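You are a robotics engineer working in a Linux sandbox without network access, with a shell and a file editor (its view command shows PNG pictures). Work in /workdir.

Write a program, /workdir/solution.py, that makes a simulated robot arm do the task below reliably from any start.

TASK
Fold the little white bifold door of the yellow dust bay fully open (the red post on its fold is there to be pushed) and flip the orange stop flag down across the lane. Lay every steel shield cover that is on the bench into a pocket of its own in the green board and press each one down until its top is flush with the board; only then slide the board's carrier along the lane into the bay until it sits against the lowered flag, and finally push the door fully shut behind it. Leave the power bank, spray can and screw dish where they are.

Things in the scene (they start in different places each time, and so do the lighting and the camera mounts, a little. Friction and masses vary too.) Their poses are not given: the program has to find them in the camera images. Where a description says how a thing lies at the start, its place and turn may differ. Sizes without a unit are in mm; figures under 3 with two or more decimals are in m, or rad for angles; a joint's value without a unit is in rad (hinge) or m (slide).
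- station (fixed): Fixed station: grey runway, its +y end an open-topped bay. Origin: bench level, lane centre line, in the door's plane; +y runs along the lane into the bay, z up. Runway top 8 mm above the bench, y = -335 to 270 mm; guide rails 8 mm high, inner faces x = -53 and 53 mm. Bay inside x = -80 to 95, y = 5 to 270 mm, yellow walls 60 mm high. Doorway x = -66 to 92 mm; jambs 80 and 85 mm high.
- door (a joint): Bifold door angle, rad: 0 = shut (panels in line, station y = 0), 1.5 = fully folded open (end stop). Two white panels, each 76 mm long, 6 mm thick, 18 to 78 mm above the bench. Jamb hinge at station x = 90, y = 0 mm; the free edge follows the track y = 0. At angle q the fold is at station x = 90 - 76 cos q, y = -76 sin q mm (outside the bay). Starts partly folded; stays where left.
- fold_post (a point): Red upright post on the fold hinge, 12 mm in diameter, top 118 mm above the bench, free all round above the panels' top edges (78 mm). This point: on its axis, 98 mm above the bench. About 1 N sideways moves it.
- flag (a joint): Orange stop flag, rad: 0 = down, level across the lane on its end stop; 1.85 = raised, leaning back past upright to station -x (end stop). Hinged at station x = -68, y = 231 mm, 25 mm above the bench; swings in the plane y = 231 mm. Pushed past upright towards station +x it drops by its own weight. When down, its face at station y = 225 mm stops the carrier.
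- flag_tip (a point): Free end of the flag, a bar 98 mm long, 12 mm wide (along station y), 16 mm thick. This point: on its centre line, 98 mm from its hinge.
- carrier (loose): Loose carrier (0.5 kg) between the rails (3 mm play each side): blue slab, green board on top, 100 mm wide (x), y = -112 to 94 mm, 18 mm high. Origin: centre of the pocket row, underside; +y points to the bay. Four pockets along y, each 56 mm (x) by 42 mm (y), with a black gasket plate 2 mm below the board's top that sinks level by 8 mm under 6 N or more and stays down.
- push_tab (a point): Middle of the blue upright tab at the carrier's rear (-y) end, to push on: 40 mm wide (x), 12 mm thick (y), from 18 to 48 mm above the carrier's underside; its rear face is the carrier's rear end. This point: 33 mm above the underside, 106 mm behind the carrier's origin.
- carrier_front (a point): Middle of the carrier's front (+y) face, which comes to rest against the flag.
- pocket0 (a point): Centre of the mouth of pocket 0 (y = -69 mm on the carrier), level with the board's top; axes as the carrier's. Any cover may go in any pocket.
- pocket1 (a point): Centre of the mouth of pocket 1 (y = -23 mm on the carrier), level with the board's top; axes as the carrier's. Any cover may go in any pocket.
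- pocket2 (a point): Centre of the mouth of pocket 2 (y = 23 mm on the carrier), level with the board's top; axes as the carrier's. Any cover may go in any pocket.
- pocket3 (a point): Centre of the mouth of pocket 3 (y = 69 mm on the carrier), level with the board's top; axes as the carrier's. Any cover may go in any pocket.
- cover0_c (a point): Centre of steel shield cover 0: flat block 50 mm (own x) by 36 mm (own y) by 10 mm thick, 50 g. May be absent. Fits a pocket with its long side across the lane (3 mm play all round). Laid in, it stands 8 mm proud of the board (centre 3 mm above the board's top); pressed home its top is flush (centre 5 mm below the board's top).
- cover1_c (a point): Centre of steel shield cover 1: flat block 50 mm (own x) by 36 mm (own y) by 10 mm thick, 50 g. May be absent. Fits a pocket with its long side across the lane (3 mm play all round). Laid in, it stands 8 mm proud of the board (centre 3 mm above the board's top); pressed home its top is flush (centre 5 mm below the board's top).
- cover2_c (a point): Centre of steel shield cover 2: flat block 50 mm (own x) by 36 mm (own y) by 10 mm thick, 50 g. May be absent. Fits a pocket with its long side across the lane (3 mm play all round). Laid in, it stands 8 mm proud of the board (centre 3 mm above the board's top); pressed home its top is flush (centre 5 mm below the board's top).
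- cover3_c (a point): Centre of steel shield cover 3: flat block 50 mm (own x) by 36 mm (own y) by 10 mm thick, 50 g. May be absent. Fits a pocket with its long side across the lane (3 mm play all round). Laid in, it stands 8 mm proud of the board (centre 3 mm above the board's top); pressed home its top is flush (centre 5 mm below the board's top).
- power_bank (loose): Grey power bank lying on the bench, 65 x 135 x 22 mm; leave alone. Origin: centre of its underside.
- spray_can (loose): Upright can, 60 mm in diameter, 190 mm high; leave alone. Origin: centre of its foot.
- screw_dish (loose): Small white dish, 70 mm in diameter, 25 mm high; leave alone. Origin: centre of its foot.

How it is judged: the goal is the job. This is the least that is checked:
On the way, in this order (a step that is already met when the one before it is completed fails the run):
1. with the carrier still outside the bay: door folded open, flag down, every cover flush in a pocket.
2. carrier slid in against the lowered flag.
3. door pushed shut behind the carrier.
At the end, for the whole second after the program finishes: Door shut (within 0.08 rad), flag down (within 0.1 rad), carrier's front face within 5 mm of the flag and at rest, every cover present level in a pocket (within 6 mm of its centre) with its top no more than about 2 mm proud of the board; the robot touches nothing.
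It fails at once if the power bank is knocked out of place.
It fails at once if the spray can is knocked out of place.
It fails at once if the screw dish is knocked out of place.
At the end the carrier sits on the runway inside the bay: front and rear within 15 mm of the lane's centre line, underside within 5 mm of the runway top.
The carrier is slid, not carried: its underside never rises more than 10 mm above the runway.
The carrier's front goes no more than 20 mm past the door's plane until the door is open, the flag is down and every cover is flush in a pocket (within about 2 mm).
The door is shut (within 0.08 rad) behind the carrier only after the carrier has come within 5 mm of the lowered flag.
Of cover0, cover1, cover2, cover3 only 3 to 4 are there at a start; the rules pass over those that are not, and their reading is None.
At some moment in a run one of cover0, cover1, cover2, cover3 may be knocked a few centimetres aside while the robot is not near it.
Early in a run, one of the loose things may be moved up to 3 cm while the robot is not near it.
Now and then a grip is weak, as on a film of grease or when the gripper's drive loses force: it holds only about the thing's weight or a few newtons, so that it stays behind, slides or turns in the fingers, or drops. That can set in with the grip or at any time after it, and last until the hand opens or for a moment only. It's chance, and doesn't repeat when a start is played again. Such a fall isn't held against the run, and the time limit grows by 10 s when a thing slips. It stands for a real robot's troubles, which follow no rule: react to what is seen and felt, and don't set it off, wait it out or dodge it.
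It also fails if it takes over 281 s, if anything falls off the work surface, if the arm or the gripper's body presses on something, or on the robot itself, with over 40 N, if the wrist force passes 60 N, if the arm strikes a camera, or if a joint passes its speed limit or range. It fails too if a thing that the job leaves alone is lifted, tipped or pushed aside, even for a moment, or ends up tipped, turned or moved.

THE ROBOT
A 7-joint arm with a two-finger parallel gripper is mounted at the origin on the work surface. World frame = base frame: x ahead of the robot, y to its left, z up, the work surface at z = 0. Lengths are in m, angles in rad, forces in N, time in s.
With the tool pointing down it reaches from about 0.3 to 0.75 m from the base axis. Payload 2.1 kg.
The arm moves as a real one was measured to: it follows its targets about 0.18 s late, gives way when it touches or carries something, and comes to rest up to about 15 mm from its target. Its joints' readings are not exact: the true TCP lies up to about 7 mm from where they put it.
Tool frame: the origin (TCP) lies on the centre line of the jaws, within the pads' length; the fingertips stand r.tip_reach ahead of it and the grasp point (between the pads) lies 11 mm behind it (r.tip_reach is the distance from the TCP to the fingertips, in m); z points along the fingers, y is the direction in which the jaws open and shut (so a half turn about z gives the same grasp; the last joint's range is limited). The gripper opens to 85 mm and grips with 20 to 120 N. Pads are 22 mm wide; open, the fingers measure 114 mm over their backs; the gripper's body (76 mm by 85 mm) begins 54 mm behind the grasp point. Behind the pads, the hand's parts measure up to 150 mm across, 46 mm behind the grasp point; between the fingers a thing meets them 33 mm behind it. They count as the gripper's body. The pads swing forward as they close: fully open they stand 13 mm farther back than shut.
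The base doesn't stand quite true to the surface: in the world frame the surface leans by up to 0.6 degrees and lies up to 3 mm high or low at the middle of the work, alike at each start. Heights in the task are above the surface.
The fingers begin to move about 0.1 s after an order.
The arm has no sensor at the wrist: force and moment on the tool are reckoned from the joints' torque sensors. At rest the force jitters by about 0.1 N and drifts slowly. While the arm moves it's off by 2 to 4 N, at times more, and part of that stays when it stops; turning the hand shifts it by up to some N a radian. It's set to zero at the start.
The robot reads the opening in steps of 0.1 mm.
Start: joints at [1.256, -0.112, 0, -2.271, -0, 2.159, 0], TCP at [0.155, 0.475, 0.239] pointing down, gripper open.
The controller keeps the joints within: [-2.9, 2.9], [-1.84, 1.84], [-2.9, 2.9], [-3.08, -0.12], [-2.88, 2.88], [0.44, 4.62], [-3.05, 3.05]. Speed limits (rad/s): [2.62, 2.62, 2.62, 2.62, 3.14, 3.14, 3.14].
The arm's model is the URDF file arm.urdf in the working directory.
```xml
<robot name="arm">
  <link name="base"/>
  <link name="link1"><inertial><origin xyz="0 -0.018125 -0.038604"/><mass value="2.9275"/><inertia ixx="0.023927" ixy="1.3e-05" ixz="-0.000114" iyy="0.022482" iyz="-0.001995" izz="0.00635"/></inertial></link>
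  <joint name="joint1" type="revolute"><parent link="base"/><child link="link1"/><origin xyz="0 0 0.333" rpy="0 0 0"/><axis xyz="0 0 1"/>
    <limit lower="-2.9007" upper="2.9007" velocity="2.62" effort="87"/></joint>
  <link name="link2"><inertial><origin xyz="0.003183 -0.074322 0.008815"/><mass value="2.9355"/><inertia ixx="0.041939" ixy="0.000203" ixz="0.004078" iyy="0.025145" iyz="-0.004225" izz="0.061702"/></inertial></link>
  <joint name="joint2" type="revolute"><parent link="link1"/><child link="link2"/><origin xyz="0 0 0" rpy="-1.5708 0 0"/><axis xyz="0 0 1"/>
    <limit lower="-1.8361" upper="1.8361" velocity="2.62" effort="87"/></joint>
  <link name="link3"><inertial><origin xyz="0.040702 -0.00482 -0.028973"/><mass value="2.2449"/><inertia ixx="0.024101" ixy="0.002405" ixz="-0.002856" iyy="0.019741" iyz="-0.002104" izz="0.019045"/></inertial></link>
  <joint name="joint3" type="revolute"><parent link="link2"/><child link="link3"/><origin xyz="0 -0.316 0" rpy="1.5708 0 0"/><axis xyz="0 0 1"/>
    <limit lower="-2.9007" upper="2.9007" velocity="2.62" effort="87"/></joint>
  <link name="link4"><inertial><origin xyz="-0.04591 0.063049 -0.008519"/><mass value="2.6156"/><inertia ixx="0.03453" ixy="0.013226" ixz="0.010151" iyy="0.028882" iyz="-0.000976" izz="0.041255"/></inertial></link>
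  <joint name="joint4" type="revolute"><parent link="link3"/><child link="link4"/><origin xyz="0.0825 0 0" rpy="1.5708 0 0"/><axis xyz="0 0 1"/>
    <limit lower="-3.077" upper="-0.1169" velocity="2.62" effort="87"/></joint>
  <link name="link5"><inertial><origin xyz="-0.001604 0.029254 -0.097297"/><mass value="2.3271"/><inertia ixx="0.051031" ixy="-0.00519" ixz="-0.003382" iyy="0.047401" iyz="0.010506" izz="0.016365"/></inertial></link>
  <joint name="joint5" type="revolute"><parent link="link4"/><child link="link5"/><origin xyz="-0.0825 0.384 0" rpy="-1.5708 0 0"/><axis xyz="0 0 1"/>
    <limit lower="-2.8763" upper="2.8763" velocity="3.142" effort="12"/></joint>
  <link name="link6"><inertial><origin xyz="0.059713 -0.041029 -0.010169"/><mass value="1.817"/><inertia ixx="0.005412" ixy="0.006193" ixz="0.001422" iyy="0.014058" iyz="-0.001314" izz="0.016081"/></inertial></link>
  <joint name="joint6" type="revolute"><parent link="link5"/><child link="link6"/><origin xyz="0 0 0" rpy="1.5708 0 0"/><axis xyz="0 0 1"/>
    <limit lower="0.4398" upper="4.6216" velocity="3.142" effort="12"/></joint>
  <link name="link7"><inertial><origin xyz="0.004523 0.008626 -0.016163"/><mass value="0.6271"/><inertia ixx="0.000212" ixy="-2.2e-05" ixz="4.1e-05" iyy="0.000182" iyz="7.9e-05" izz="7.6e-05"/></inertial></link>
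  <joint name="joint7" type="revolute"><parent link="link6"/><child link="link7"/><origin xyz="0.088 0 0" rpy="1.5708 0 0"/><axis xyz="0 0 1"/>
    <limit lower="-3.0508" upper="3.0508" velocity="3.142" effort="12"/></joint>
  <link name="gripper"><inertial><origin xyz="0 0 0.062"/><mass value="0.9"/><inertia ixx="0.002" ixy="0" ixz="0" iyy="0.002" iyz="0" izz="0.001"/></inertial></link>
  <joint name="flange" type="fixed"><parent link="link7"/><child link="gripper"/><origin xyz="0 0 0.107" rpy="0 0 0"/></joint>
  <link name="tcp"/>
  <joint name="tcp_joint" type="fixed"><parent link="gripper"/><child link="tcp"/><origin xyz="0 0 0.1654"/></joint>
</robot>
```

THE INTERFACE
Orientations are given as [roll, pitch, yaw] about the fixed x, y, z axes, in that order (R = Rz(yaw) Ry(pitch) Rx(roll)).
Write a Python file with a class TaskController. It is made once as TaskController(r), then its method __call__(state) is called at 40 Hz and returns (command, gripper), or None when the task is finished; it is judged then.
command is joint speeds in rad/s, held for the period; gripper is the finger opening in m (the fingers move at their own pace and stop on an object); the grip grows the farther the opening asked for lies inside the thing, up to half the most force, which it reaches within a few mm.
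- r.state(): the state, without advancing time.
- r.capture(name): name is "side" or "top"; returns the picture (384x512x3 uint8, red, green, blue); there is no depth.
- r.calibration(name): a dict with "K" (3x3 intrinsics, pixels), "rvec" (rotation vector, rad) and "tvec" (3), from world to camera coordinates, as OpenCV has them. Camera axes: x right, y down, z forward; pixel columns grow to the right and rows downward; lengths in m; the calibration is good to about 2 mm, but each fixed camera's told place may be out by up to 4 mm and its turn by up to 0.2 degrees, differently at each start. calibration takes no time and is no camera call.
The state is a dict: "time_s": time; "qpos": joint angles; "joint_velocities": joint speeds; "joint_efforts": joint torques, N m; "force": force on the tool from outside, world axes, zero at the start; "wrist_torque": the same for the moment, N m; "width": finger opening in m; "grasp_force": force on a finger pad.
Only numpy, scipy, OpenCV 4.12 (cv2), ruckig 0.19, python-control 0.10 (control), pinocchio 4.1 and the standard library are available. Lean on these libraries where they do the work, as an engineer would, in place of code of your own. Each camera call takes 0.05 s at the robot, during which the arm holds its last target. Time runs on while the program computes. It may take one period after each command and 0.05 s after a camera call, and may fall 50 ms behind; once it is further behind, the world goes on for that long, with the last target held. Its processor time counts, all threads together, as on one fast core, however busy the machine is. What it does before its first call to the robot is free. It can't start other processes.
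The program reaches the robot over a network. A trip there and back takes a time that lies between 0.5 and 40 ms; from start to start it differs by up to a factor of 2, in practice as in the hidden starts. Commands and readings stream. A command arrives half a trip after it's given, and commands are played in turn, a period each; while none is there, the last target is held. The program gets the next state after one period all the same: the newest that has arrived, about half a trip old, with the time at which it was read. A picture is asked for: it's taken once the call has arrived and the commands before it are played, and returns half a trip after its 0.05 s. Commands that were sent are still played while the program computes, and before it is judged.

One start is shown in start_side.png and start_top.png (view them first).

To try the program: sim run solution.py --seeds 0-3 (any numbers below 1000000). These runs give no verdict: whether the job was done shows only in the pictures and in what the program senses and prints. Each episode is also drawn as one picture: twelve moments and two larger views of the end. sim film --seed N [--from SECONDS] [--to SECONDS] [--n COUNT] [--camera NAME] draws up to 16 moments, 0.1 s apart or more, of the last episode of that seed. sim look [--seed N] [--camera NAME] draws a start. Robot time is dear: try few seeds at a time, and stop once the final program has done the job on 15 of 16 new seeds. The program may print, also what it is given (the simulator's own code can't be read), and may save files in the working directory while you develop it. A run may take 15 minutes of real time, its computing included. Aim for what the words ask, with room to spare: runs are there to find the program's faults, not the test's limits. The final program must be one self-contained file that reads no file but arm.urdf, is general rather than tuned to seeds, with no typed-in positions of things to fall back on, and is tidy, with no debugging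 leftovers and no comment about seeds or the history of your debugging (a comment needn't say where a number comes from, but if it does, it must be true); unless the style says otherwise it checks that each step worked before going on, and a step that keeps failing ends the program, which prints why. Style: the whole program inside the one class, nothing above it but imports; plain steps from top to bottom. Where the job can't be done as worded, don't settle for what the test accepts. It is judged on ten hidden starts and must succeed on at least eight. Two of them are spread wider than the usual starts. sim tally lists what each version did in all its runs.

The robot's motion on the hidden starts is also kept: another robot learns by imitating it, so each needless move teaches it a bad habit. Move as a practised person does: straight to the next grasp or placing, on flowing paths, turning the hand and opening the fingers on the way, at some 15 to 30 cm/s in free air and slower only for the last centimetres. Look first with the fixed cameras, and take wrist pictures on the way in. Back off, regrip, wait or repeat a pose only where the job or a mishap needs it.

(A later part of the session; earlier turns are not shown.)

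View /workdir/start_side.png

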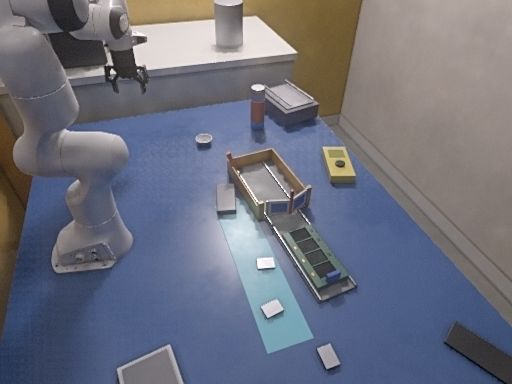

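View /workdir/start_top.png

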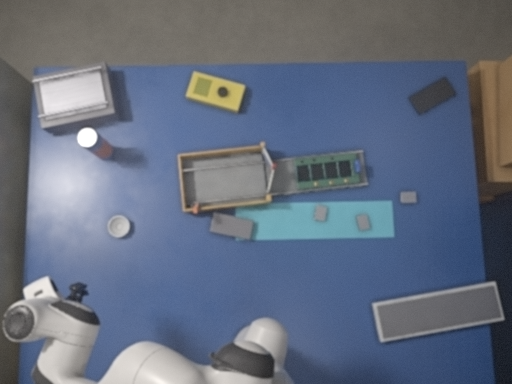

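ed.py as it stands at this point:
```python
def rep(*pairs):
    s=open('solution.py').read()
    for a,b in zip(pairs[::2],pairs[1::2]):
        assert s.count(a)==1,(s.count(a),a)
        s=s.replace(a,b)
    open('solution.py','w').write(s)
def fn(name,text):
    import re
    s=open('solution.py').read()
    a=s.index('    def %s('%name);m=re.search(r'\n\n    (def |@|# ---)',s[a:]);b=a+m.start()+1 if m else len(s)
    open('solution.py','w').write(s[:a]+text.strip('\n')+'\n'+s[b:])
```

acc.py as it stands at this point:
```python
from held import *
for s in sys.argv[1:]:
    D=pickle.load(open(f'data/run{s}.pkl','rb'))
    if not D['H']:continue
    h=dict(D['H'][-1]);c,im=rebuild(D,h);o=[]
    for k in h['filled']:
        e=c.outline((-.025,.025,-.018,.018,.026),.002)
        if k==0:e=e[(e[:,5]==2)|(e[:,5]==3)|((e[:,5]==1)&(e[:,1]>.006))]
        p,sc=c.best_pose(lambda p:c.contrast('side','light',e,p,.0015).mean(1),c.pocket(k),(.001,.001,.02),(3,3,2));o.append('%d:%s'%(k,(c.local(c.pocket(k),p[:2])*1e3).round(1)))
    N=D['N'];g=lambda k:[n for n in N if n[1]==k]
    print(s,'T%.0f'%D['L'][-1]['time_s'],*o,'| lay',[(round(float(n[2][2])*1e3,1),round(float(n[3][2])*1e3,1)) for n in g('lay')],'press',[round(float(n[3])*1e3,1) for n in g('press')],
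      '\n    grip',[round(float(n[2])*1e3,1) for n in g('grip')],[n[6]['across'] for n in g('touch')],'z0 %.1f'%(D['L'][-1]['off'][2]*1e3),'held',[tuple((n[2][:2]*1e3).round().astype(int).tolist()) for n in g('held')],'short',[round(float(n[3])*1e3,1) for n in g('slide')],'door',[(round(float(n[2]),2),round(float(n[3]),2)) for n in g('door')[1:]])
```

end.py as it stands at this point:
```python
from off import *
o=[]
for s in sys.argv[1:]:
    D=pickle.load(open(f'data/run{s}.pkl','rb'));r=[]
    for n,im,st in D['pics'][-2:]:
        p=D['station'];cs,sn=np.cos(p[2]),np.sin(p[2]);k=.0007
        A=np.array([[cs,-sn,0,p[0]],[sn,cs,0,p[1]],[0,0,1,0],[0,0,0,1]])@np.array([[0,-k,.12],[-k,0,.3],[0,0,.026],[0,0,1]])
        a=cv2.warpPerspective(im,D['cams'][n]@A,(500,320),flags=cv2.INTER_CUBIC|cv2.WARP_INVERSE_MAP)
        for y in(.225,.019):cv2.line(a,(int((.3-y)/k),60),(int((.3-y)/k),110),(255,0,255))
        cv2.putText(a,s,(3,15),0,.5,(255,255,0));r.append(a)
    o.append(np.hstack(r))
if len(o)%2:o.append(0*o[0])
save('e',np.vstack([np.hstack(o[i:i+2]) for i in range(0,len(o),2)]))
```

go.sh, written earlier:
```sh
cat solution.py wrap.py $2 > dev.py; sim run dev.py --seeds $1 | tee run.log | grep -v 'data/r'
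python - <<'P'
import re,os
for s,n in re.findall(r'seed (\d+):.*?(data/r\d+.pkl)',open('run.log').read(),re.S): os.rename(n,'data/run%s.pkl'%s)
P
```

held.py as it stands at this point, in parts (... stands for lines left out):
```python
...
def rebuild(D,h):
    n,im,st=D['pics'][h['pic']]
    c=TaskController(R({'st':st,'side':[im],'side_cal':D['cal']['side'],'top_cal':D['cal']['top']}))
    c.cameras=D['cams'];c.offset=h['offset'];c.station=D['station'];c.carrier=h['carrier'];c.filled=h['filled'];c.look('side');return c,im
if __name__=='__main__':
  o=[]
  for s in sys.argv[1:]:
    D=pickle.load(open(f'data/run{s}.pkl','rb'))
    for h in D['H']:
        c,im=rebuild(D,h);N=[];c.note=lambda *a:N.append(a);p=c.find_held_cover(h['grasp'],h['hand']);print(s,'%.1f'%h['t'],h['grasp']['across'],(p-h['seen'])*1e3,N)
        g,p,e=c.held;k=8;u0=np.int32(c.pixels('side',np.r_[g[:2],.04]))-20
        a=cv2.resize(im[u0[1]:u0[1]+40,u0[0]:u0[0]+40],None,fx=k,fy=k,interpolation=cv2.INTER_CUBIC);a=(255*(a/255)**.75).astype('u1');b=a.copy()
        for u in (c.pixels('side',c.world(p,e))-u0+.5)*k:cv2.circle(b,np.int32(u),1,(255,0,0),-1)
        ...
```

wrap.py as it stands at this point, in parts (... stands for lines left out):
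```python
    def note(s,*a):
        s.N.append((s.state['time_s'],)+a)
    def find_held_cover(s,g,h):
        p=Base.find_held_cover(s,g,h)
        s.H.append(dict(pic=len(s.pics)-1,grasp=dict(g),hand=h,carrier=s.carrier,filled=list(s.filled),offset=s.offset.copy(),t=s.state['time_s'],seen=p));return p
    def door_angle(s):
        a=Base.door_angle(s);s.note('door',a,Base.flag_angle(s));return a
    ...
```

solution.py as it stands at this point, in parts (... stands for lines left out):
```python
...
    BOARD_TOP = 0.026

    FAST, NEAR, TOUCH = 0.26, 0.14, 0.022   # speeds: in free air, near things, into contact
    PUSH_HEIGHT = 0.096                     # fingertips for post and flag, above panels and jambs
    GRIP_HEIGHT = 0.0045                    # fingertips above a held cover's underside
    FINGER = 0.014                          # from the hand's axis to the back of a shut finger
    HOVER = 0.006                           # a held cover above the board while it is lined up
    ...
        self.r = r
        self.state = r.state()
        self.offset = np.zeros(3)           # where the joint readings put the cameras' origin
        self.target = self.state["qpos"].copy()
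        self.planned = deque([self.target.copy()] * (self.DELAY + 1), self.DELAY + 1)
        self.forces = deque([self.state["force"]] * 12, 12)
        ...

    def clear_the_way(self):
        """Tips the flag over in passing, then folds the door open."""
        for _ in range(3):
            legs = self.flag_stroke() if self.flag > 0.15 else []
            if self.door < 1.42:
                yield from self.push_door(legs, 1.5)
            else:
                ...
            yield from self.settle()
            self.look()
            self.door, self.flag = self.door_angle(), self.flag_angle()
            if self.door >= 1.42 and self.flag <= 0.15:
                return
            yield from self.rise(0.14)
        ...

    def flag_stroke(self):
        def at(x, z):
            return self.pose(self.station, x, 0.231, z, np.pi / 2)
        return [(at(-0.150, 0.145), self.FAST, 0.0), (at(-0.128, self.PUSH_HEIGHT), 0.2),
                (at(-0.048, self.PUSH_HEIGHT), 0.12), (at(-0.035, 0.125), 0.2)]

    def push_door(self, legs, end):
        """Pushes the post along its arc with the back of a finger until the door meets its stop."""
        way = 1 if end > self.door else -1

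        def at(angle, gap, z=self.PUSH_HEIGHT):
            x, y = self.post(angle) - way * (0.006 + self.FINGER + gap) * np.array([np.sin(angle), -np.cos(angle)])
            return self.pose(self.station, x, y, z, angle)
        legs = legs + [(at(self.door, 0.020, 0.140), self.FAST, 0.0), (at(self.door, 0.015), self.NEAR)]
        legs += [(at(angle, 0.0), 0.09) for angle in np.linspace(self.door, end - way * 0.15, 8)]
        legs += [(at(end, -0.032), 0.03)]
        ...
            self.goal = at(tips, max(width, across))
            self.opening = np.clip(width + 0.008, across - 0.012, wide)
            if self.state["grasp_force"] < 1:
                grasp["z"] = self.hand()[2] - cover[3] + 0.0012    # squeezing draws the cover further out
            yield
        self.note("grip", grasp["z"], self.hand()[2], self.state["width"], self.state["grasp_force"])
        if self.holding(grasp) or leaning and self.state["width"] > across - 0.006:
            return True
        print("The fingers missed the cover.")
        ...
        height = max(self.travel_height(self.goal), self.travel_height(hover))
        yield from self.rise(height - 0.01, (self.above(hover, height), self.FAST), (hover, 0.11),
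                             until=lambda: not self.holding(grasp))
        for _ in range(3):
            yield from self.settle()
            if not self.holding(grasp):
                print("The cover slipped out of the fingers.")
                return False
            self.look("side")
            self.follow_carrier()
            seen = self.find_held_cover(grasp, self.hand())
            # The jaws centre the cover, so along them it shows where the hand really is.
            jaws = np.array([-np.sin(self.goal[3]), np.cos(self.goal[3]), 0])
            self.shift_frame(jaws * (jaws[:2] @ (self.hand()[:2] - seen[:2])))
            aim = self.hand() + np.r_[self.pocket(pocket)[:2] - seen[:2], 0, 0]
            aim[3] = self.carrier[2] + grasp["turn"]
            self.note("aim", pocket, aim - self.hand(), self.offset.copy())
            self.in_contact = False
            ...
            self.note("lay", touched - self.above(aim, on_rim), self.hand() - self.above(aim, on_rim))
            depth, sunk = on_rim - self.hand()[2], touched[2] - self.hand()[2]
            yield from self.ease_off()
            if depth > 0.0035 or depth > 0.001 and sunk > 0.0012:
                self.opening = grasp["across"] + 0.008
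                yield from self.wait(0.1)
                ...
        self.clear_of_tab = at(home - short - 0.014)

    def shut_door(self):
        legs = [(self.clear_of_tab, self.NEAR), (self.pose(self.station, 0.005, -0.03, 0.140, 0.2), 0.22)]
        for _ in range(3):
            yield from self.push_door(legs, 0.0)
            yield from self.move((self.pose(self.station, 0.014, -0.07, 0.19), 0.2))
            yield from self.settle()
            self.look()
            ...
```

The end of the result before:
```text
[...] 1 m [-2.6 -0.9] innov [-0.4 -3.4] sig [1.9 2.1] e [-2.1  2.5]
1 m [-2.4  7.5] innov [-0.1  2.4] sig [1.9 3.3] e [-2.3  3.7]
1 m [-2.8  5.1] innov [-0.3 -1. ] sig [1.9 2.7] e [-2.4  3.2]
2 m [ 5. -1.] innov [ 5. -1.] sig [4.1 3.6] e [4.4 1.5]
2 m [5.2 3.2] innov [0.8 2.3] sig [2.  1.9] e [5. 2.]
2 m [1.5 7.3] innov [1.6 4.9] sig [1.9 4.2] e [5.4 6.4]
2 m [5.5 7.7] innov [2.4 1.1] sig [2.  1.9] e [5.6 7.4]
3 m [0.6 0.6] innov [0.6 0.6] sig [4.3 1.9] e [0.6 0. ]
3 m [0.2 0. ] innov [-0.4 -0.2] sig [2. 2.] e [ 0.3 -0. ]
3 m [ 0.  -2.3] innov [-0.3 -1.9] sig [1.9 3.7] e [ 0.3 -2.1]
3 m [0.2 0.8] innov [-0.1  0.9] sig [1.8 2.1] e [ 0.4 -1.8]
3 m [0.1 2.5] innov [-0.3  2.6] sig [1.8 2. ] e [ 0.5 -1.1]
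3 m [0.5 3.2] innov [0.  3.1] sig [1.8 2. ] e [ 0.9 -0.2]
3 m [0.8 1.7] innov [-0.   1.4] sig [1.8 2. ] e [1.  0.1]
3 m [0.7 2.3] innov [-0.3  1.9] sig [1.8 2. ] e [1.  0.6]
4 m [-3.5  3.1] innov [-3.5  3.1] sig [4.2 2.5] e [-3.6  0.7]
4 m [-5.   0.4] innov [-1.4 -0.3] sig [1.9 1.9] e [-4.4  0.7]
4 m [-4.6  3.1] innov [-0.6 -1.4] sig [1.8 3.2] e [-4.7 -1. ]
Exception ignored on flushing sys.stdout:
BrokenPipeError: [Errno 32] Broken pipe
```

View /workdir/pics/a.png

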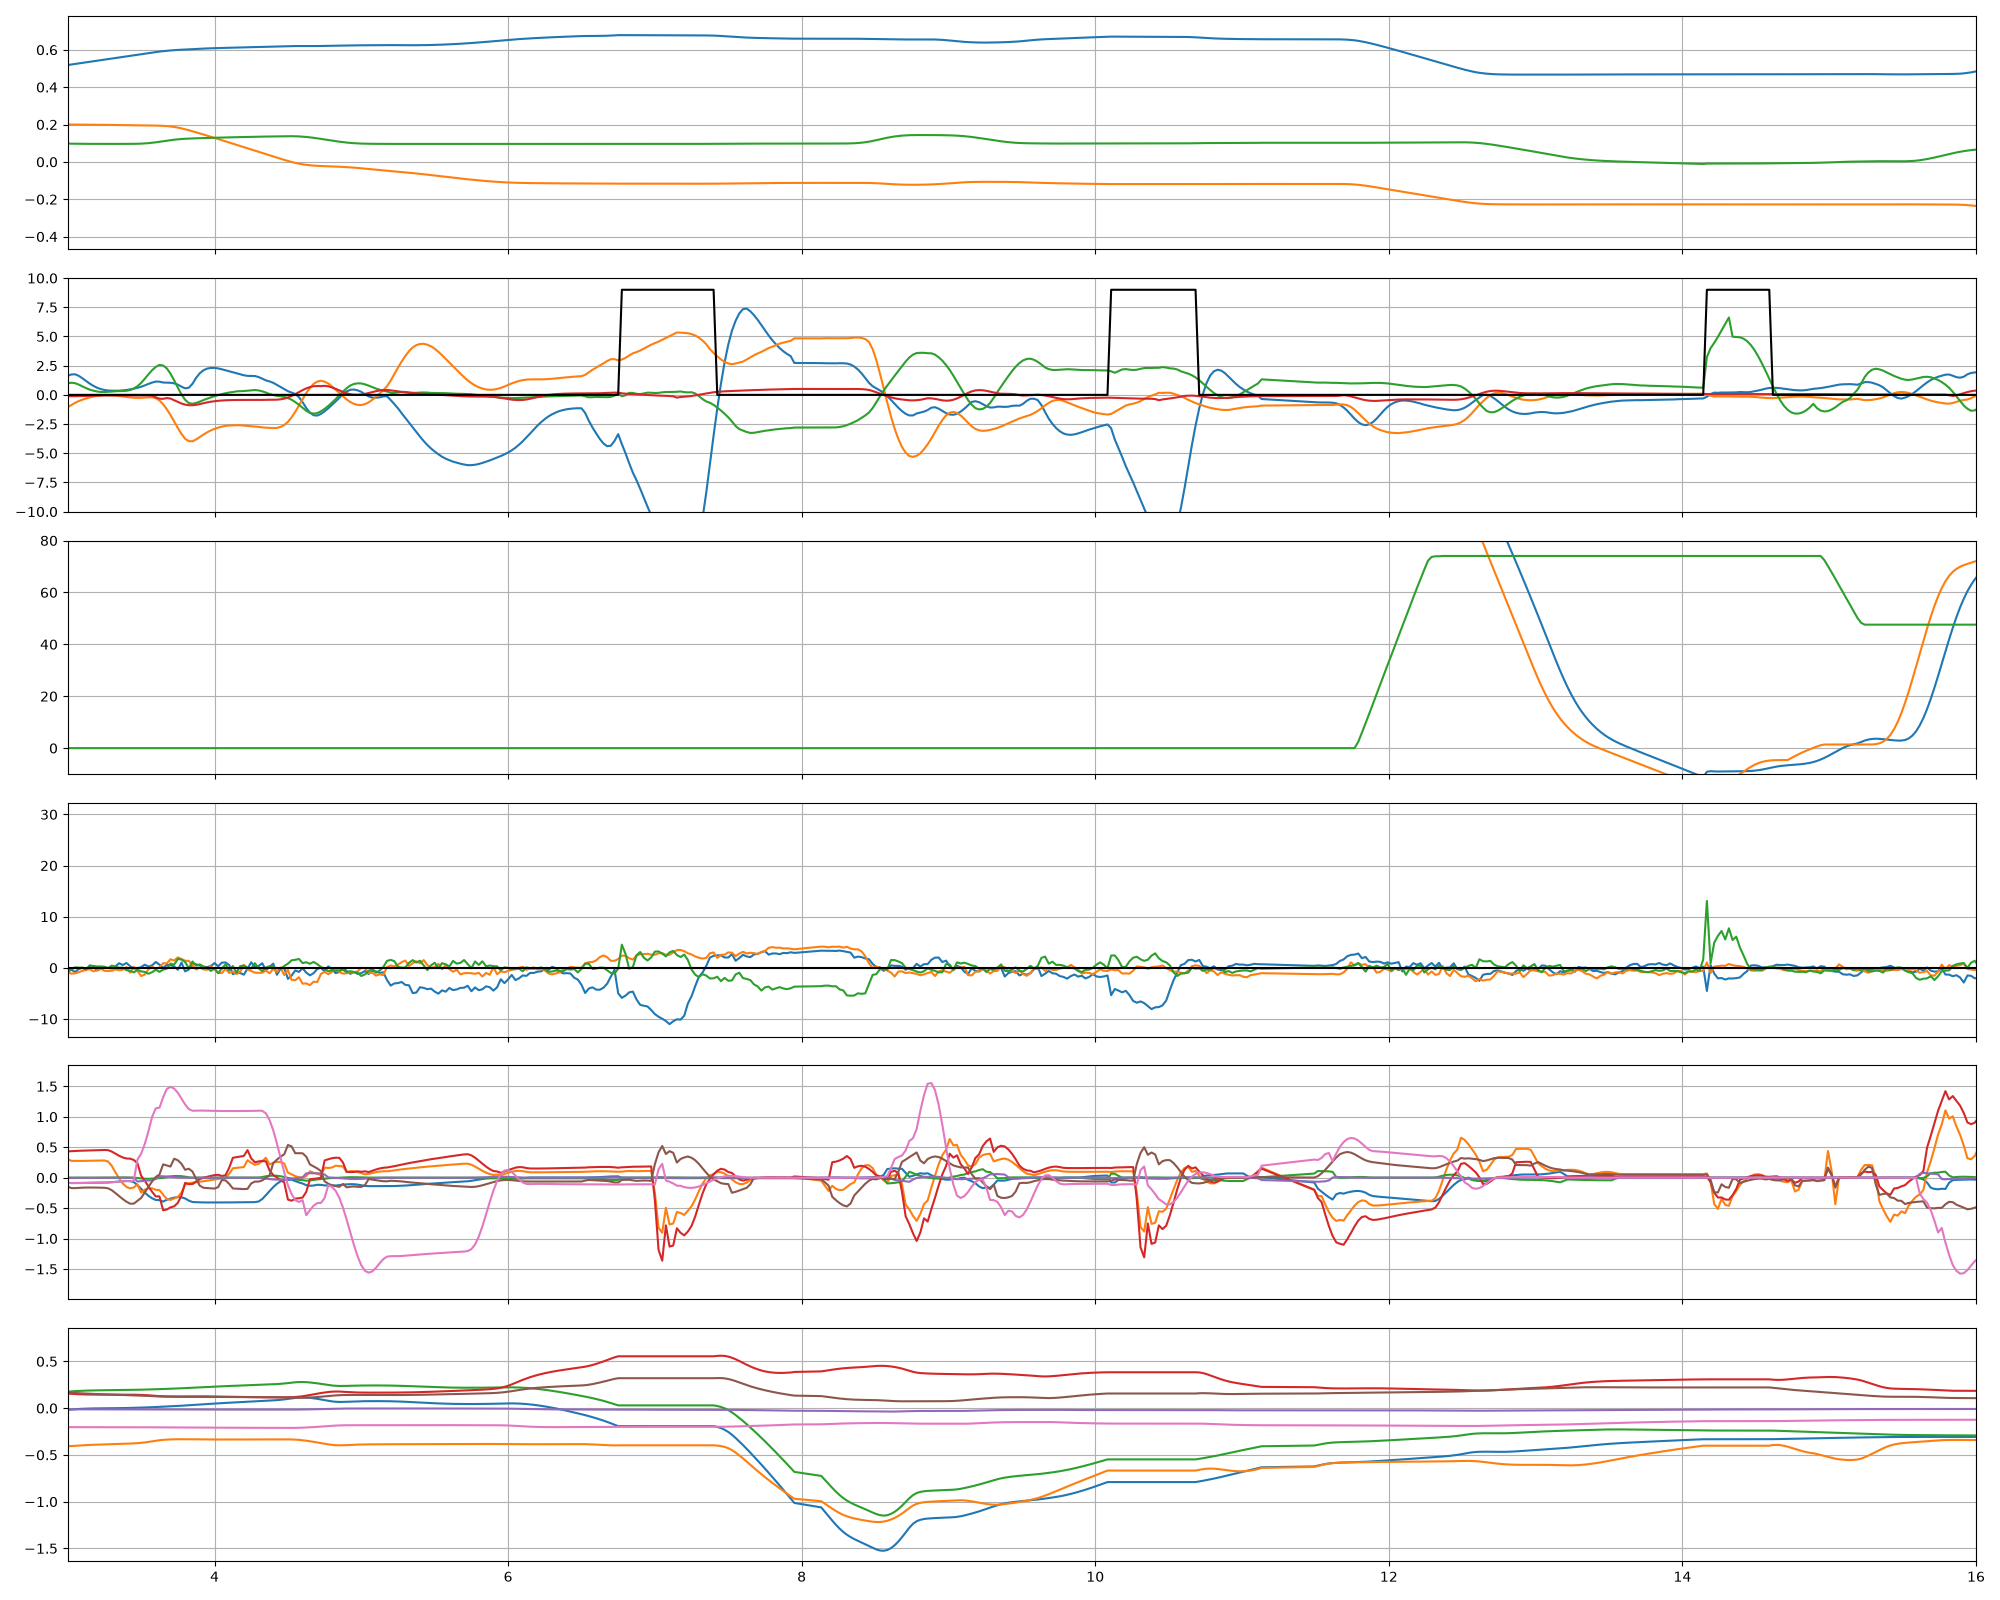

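```bash
cd /workdir; python - <<'E'
from ed import *
rep('GRIP_HEIGHT = 0.0045 ','GRIP_HEIGHT = 0.0055 ',
'0.231, z, np.pi / 2)','0.231, z, -np.pi / 2)',
'(at(-0.150, 0.145), self.FAST, 0.0)','(at(-0.150, 0.145), self.FAST, 0.008)',
'(at(-0.128, self.PUSH_HEIGHT), 0.2)','(at(-0.132, self.PUSH_HEIGHT), 0.2)',
'(at(-0.048, self.PUSH_HEIGHT), 0.12), (at(-0.035, 0.125), 0.2)','(at(-0.052, self.PUSH_HEIGHT), 0.12), (at(-0.040, 0.125), 0.2)',
'with the back of a finger until the door meets its stop','with the side of the barely parted fingers, up to the door\'s stop',
'(0.006 + self.FINGER + gap)','(0.017 + gap)','x, y, z, angle)','x, y, z, angle - np.pi / 2)',
'0.020, 0.140), self.FAST, 0.0)','0.022, 0.140), self.FAST, 0.008)','at(self.door, 0.015)','at(self.door, 0.018)',
'PUSH_HEIGHT = 0.096','PUSH_HEIGHT = 0.092',
'self.flag > 0.15','self.flag > 0.4','self.flag <= 0.15','self.flag <= 0.4',
'0.005, -0.03, 0.140, 0.2)','0.005, -0.03, 0.140)',
'''(self.pose(self.station, 0.014, -0.07, 0.19), 0.2)''','''(self.pose(self.station, 0.014, -0.06, 0.17, -np.pi / 2), 0.2)''',
'''        self.target = self.state''','''        self.offset_variance = np.eye(2) * 0.004 ** 2
        self.target = self.state''',
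'''                grasp["z"] = self.hand()[2] - cover[3] + 0.0012    # squeezing draws the cover further out
            yield
''','''                grasp["z"] = self.hand()[2] - cover[3] + 0.0012    # squeezing draws the cover further out
            yield
        grasp["shift"] = self.local((0, 0, self.goal[3]), self.hand()[:2] - cover[:2])[0]
''',
'''        for _ in range(3):
            yield from self.settle()
            if not self.holding''','''        missed = []
        for _ in range(4):
            yield from self.settle()
            if not self.holding''',
'''            seen = self.find_held_cover(grasp, self.hand())
            # The jaws centre the cover, so along them it shows where the hand really is.
            jaws = np.array([-np.sin(self.goal[3]), np.cos(self.goal[3]), 0])
            self.shift_frame(jaws * (jaws[:2] @ (self.hand()[:2] - seen[:2])))
            aim = self.hand() + np.r_[self.pocket(pocket)[:2] - seen[:2], 0, 0]
''','''            seen = self.find_held_cover(grasp, missed)
            missed.append(seen - self.hand()[:2])
            aim = self.hand() + np.r_[self.pocket(pocket)[:2] - seen, 0, 0]
''',
'if depth > 0.0035 or depth > 0.001 and sunk > 0.0012:','if depth > 0.0028 or depth > 0.001 and sunk > 0.0012:',
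)
fn('find_held_cover','''
    def find_held_cover(self, grasp, missed):
        """Where the side camera sees the held cover, ruling out the `missed` places in the hand."""
        hand = self.hand()
        guess = self.pose(hand[[0, 1, 3]], -grasp["shift"], 0, 0, -grasp["turn"])[[0, 1, 3]]
        top = self.outline(self.COVER, 0.002) + [0, 0, hand[2] - grasp["z"], 0, 0, 0]
        edges = np.vstack([top, top[self.facing("side", guess, top)] - [0, 0, 0.010, 0, 0, 0]])
        tab = (pin.SE3(pin.rpy.rpyToMatrix(0, 0, self.carrier[2]), np.r_[self.carrier[:2], 0]).inverse(),
               np.array([[(*self.TAB[0:3:2], 0), (*self.TAB[1:4:2], self.TAB[4])]]))
        edges = edges[self.visible("side", self.world(guess, edges), 0.0, [tab])]

        # An error in the hand's place shows in the cover's: the jaws centre it, but along
        # the pads the cover keeps the error with which it was picked up.
        pads_then, pads_now = (np.array([np.cos(yaw), np.sin(yaw)]) for yaw in (grasp["pose"][3], hand[3]))
        shows = np.eye(2) - np.outer(pads_now, pads_then)
        noise = np.eye(2) * 0.0013 ** 2 + np.outer(pads_now, pads_now) * 0.002 ** 2
        weight = np.linalg.inv(shows @ self.offset_variance @ shows.T + noise)

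        def score(poses):
            contrast = self.contrast("side", "light", edges, poses, 0.0025)
            strength = np.maximum(contrast, -0.5 * contrast * (edges[:, 2] == top[0, 2])).mean(1)
            off = poses[:, :2] - guess[:2]
            strength *= 1 - 0.03 * np.minimum(np.sum(off @ weight * off, 1), 12)
            for place in missed:
                strength *= np.linalg.norm(poses[:, :2] - hand[:2] - place, axis=1) > 0.002
            return strength
        pose, best = self.best_pose(score, guess, (0.0015, 0.0015, 0.0), (11, 11, 0))
        off = (pose - guess)[:2]
        self.note("held", pose - guess, best, off @ weight @ off)
        self.held = (guess, pose, edges, score)
        if not missed and off @ weight @ off < 12:
            gain = self.offset_variance @ shows.T @ weight
            self.offset_variance += np.eye(2) * 0.001 ** 2 - gain @ shows @ self.offset_variance
            self.shift_frame(np.r_[-gain @ off, 0])
        return pose[:2]
''')
s=open('wrap.py').read()
s=s.replace('''        p=Base.find_held_cover(s,g,h)
''','''        hand,off,var=s.hand(),s.offset.copy(),s.offset_variance.copy();p=Base.find_held_cover(s,g,h)
''').replace("hand=h,","hand=hand,var=var,missed=list(h),").replace("offset=s.offset.copy(),t=","offset=off,t=").replace('CAP=110','CAP=90')
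open('wrap.py','w').write(s)
s=open('held.py').read()
s=s.replace("c.look('side');","c.look('side');c.offset_variance=h.get('var',np.eye(2)*16e-6).copy();")
s=s.replace("p=c.find_held_cover(h['grasp'],h['hand']);print(s,'%.1f'%h['t'],h['grasp']['across'],(p-h['seen'])*1e3,N)","p=c.find_held_cover(h['grasp'],[]);g,_,_,sc=c.held;G=g+np.array([(x,y,0) for x in np.arange(-.015,.015,.001) for y in np.arange(-.015,.015,.001)]);S=sc(G);far=np.linalg.norm(G[:,:2]-p,axis=1)>.0055;print(s,'%.1f'%h['t'],h['grasp']['across'],((p-h['seen'][:2])*1e3).round(1),'off',(N[0][1][:2]*1e3).round(1),'sc %.0f d2 %.1f alt %.2f'%(N[0][2],N[0][3],S[far].max()/N[0][2]))").replace("g,p,e=c.held","g,p,e,_=c.held")
open('held.py','w').write(s)
E
python held.py 2 3 4; bash go.sh 3,5,6,7; python acc.py 3 5 6 7; python held.py 3 5 6 7; python end.py 3 5 6 7
```

View /workdir/pics/b.png

View /workdir/pics/e.png

```text
2 17.2 0.05 [-0.5  0. ] off [ 4.5 -1.3] sc 73 d2 1.6 alt 0.70
2 27.2 0.05 [ 0.3 -0.3] off [0.3 2. ] sc 74 d2 0.6 alt 0.59
2 36.4 0.036 [-0.2 -0.5] off [0.8 6.9] sc 67 d2 3.0 alt 0.62
2 47.0 0.036 [-1. -0.] off [0.5 0.6] sc 78 d2 0.0 alt 0.77
3 13.7 0.05 [0.1 0.3] off [0.7 0.9] sc 131 d2 0.2 alt 0.69
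3 23.1 0.05 [-0.4  0.1] off [-0.8 -0.1] sc 116 d2 0.0 alt 0.72
3 33.5 0.05 [0.2 0.3] off [ 0.  -2.2] sc 104 d2 0.3 alt 0.89
3 42.1 0.05 [0.3 0. ] off [0.5 1.1] sc 96 d2 0.1 alt 0.72
3 44.4 0.05 [-2.4 -8.5] off [-0.2  0.9] sc 90 d2 0.2 alt 0.79
3 46.7 0.05 [-1.8 -8.2] off [-1.6  1. ] sc 91 d2 0.6 alt 0.69
3 57.0 0.05 [ 0.1 -0.5] off [-2.7  1. ] sc 92 d2 1.2 alt 0.67
3 59.3 0.05 [-2.  -8.1] off [0.2 1.1] sc 91 d2 0.2 alt 0.77
3 61.7 0.05 [-2.  -8.6] off [-1.4  0.8] sc 90 d2 0.5 alt 0.70
3 72.0 0.05 [ 0.4 -0.3] off [-2.2  1.8] sc 90 d2 1.5 alt 0.66
3 74.3 0.05 [-1.9 -8.1] off [-0.   2.2] sc 87 d2 0.8 alt 0.71
3 76.7 0.05 [ 0.2 -0.6] off [-1.6  1.9] sc 91 d2 1.2 alt 0.64
3 87.4 0.05 [ 0.2 -0.1] off [0.3 1.7] sc 99 d2 0.4 alt 0.66
3 89.7 0.05 [-2.1 -8.1] off [0.3 2.3] sc 93 d2 0.7 alt 0.68
3 91.8 0.05 [-2.5 -9. ] off [-6.  -1.6] sc 77 d2 2.2 alt 0.76
3 104.7 0.05 [ 0.1 -0.2] off [0.6 1.9] sc 100 d2 0.4 alt 0.64
3 106.9 0.05 [-1.9 -8.3] off [-0.2  1.9] sc 89 d2 0.6 alt 0.72
3 109.3 0.05 [ 0.  -0.7] off [-1.6  1.7] sc 91 d2 1.0 alt 0.64
4 13.6 0.05 [-0.5 -0.1] off [-4.   2.5] sc 31 d2 1.2 alt 0.72
4 23.4 0.05 [0.1 0.2] off [-1.2 -0.5] sc 34 d2 0.1 alt 0.71
4 33.7 0.05 [ 0.3 -0.3] off [ 0.2 -2.8] sc 22 d2 0.5 alt 0.70
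seed 3: ran (59.08 s, 1.01 s of it while the program computed)
  peaks (forces smoothed over 0.04 s; joint_speed as a share of its limit): {'wrist_N': 18.43, 'joint_speed': 0.57}
  printed:
    Done.
seed 5: ran (57.55 s, 0.84 s of it while the program computed)
  peaks (forces smoothed over 0.04 s; joint_speed as a share of its limit): {'wrist_N': 18.28, 'joint_speed': 0.58}
  printed:
    Done.
seed 6: ran (51.2 s, 0.84 s of it while the program computed)
  peaks (forces smoothed over 0.04 s; joint_speed as a share of its limit): {'wrist_N': 19.28, 'joint_speed': 0.42}
  printed:
    Done.
seed 7: ran (61.08 s, 0.96 s of it while the program computed)
  peaks (forces smoothed over 0.04 s; joint_speed as a share of its limit): {'wrist_N': 18.09, 'joint_speed': 0.45}
  printed:
    Done.
seed 3 drawn, picture: /workdir/pics/film_34_3.png
seed 5 drawn, picture: /workdir/pics/film_34_5.png
seed 6 drawn, picture: /workdir/pics/film_34_6.png
seed 7 drawn, picture: /workdir/pics/film_34_7.png
4 run
3 T58 0:[0.3 0.5] 1:[ 0.4 -0.3] 2:[-0.2  0. ] | lay [(-2.2, -6.7), (-1.6, -4.8), (-1.8, -4.5), (-2.8, -4.0)] press [-0.7, -0.5, -0.3, 0.1] 
    grip [3.8, 2.1, 2.0, 1.8] [0.05, 0.05, 0.05, 0.05] z0 -2.1 held [(0, 1), (0, -1), (0, -2), (0, 1)] short [2.0] door [(1.5, 0.05), (0.04, 0.1)]
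5 T56 0:[ 1.8 -2. ] 1:[ 1.  -0.2] 2:[1.  1.3] | lay [(-3.2, -7.2), (-1.9, -5.2), (-1.4, -4.1), (-1.9, -2.9)] press [-1.1, -0.8, -0.6, -0.4] 
    grip [3.7, 2.2, 1.3, 3.9] [0.05, 0.05, 0.05, 0.036] z0 -2.1 held [(0, 2), (-1, 0), (-1, 2), (1, 2)] short [1.0] door [(1.47, 0.1), (-0.0, 0.15)]
6 T50 1:[2.1 2.9] 2:[-0.5  0.1] | lay [(-5.9, -5.9), (-1.6, -3.6), (-1.6, -3.2)] press [0.4, 0.5, 0.8] 
    grip [3.7, 1.9, 1.8] [0.05, 0.05, 0.05] z0 -2.7 held [(0, 0), (0, 0), (0, 2)] short [1.7] door [(1.49, 0.05), (0.01, 0.1)]
7 T59 0:[ 0.5 -1.3] 1:[-2.2 -3.7] 2:[ 0.2 -0.4] | lay [(-2.6, -6.5), (-1.7, -4.8), (-1.1, -4.5), (-0.5, -4.4)] press [-0.5, -0.3, -0.0, 0.2] 
    grip [3.6, 2.1, 2.1, 2.2] [0.05, 0.05, 0.05, 0.05] z0 -1.7 held [(-2, 4), (-1, 0), (-1, -1), (-1, 1)] short [3.8] door [(1.48, 0.05), (0.05, 0.15)]
3 14.6 0.05 [0. 0.] off [0.3 0.6] sc 128 d2 0.1 alt 0.68
3 23.8 0.05 [0. 0.] off [-0.3 -1. ] sc 109 d2 0.2 alt 0.82
3 34.2 0.05 [0. 0.] off [-0.1 -1.7] sc 101 d2 0.2 alt 0.89
3 42.9 0.05 [0. 0.] off [-0.2  0.6] sc 93 d2 0.1 alt 0.69
5 14.3 0.05 [0. 0.] off [-0.3  2.2] sc 49 d2 0.8 alt 0.67
5 23.2 0.05 [0. 0.] off [-0.9 -0.2] sc 43 d2 0.2 alt 0.62
5 31.9 0.05 [0. 0.] off [-1.1  1.7] sc 43 d2 1.0 alt 0.63
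5 41.7 0.036 [0. 0.] off [1.5 1.7] sc 32 d2 0.8 alt 0.72
6 15.2 0.05 [0. 0.] off [0. 0.] sc 42 d2 0.0 alt 0.65
6 25.1 0.05 [0. 0.] off [-0.1  0. ] sc 41 d2 0.0 alt 0.56
6 35.2 0.05 [0. 0.] off [0.  2.1] sc 30 d2 0.2 alt 0.59
7 14.4 0.05 [0. 0.] off [-1.7  3.6] sc 46 d2 1.2 alt 0.61
7 23.7 0.05 [0. 0.] off [-0.7 -0.2] sc 31 d2 0.1 alt 0.59
7 34.0 0.05 [0. 0.] off [-0.6 -1.1] sc 31 d2 0.3 alt 0.56
7 45.1 0.05 [0. 0.] off [-1.1  0.8] sc 18 d2 0.4 alt 0.91
```

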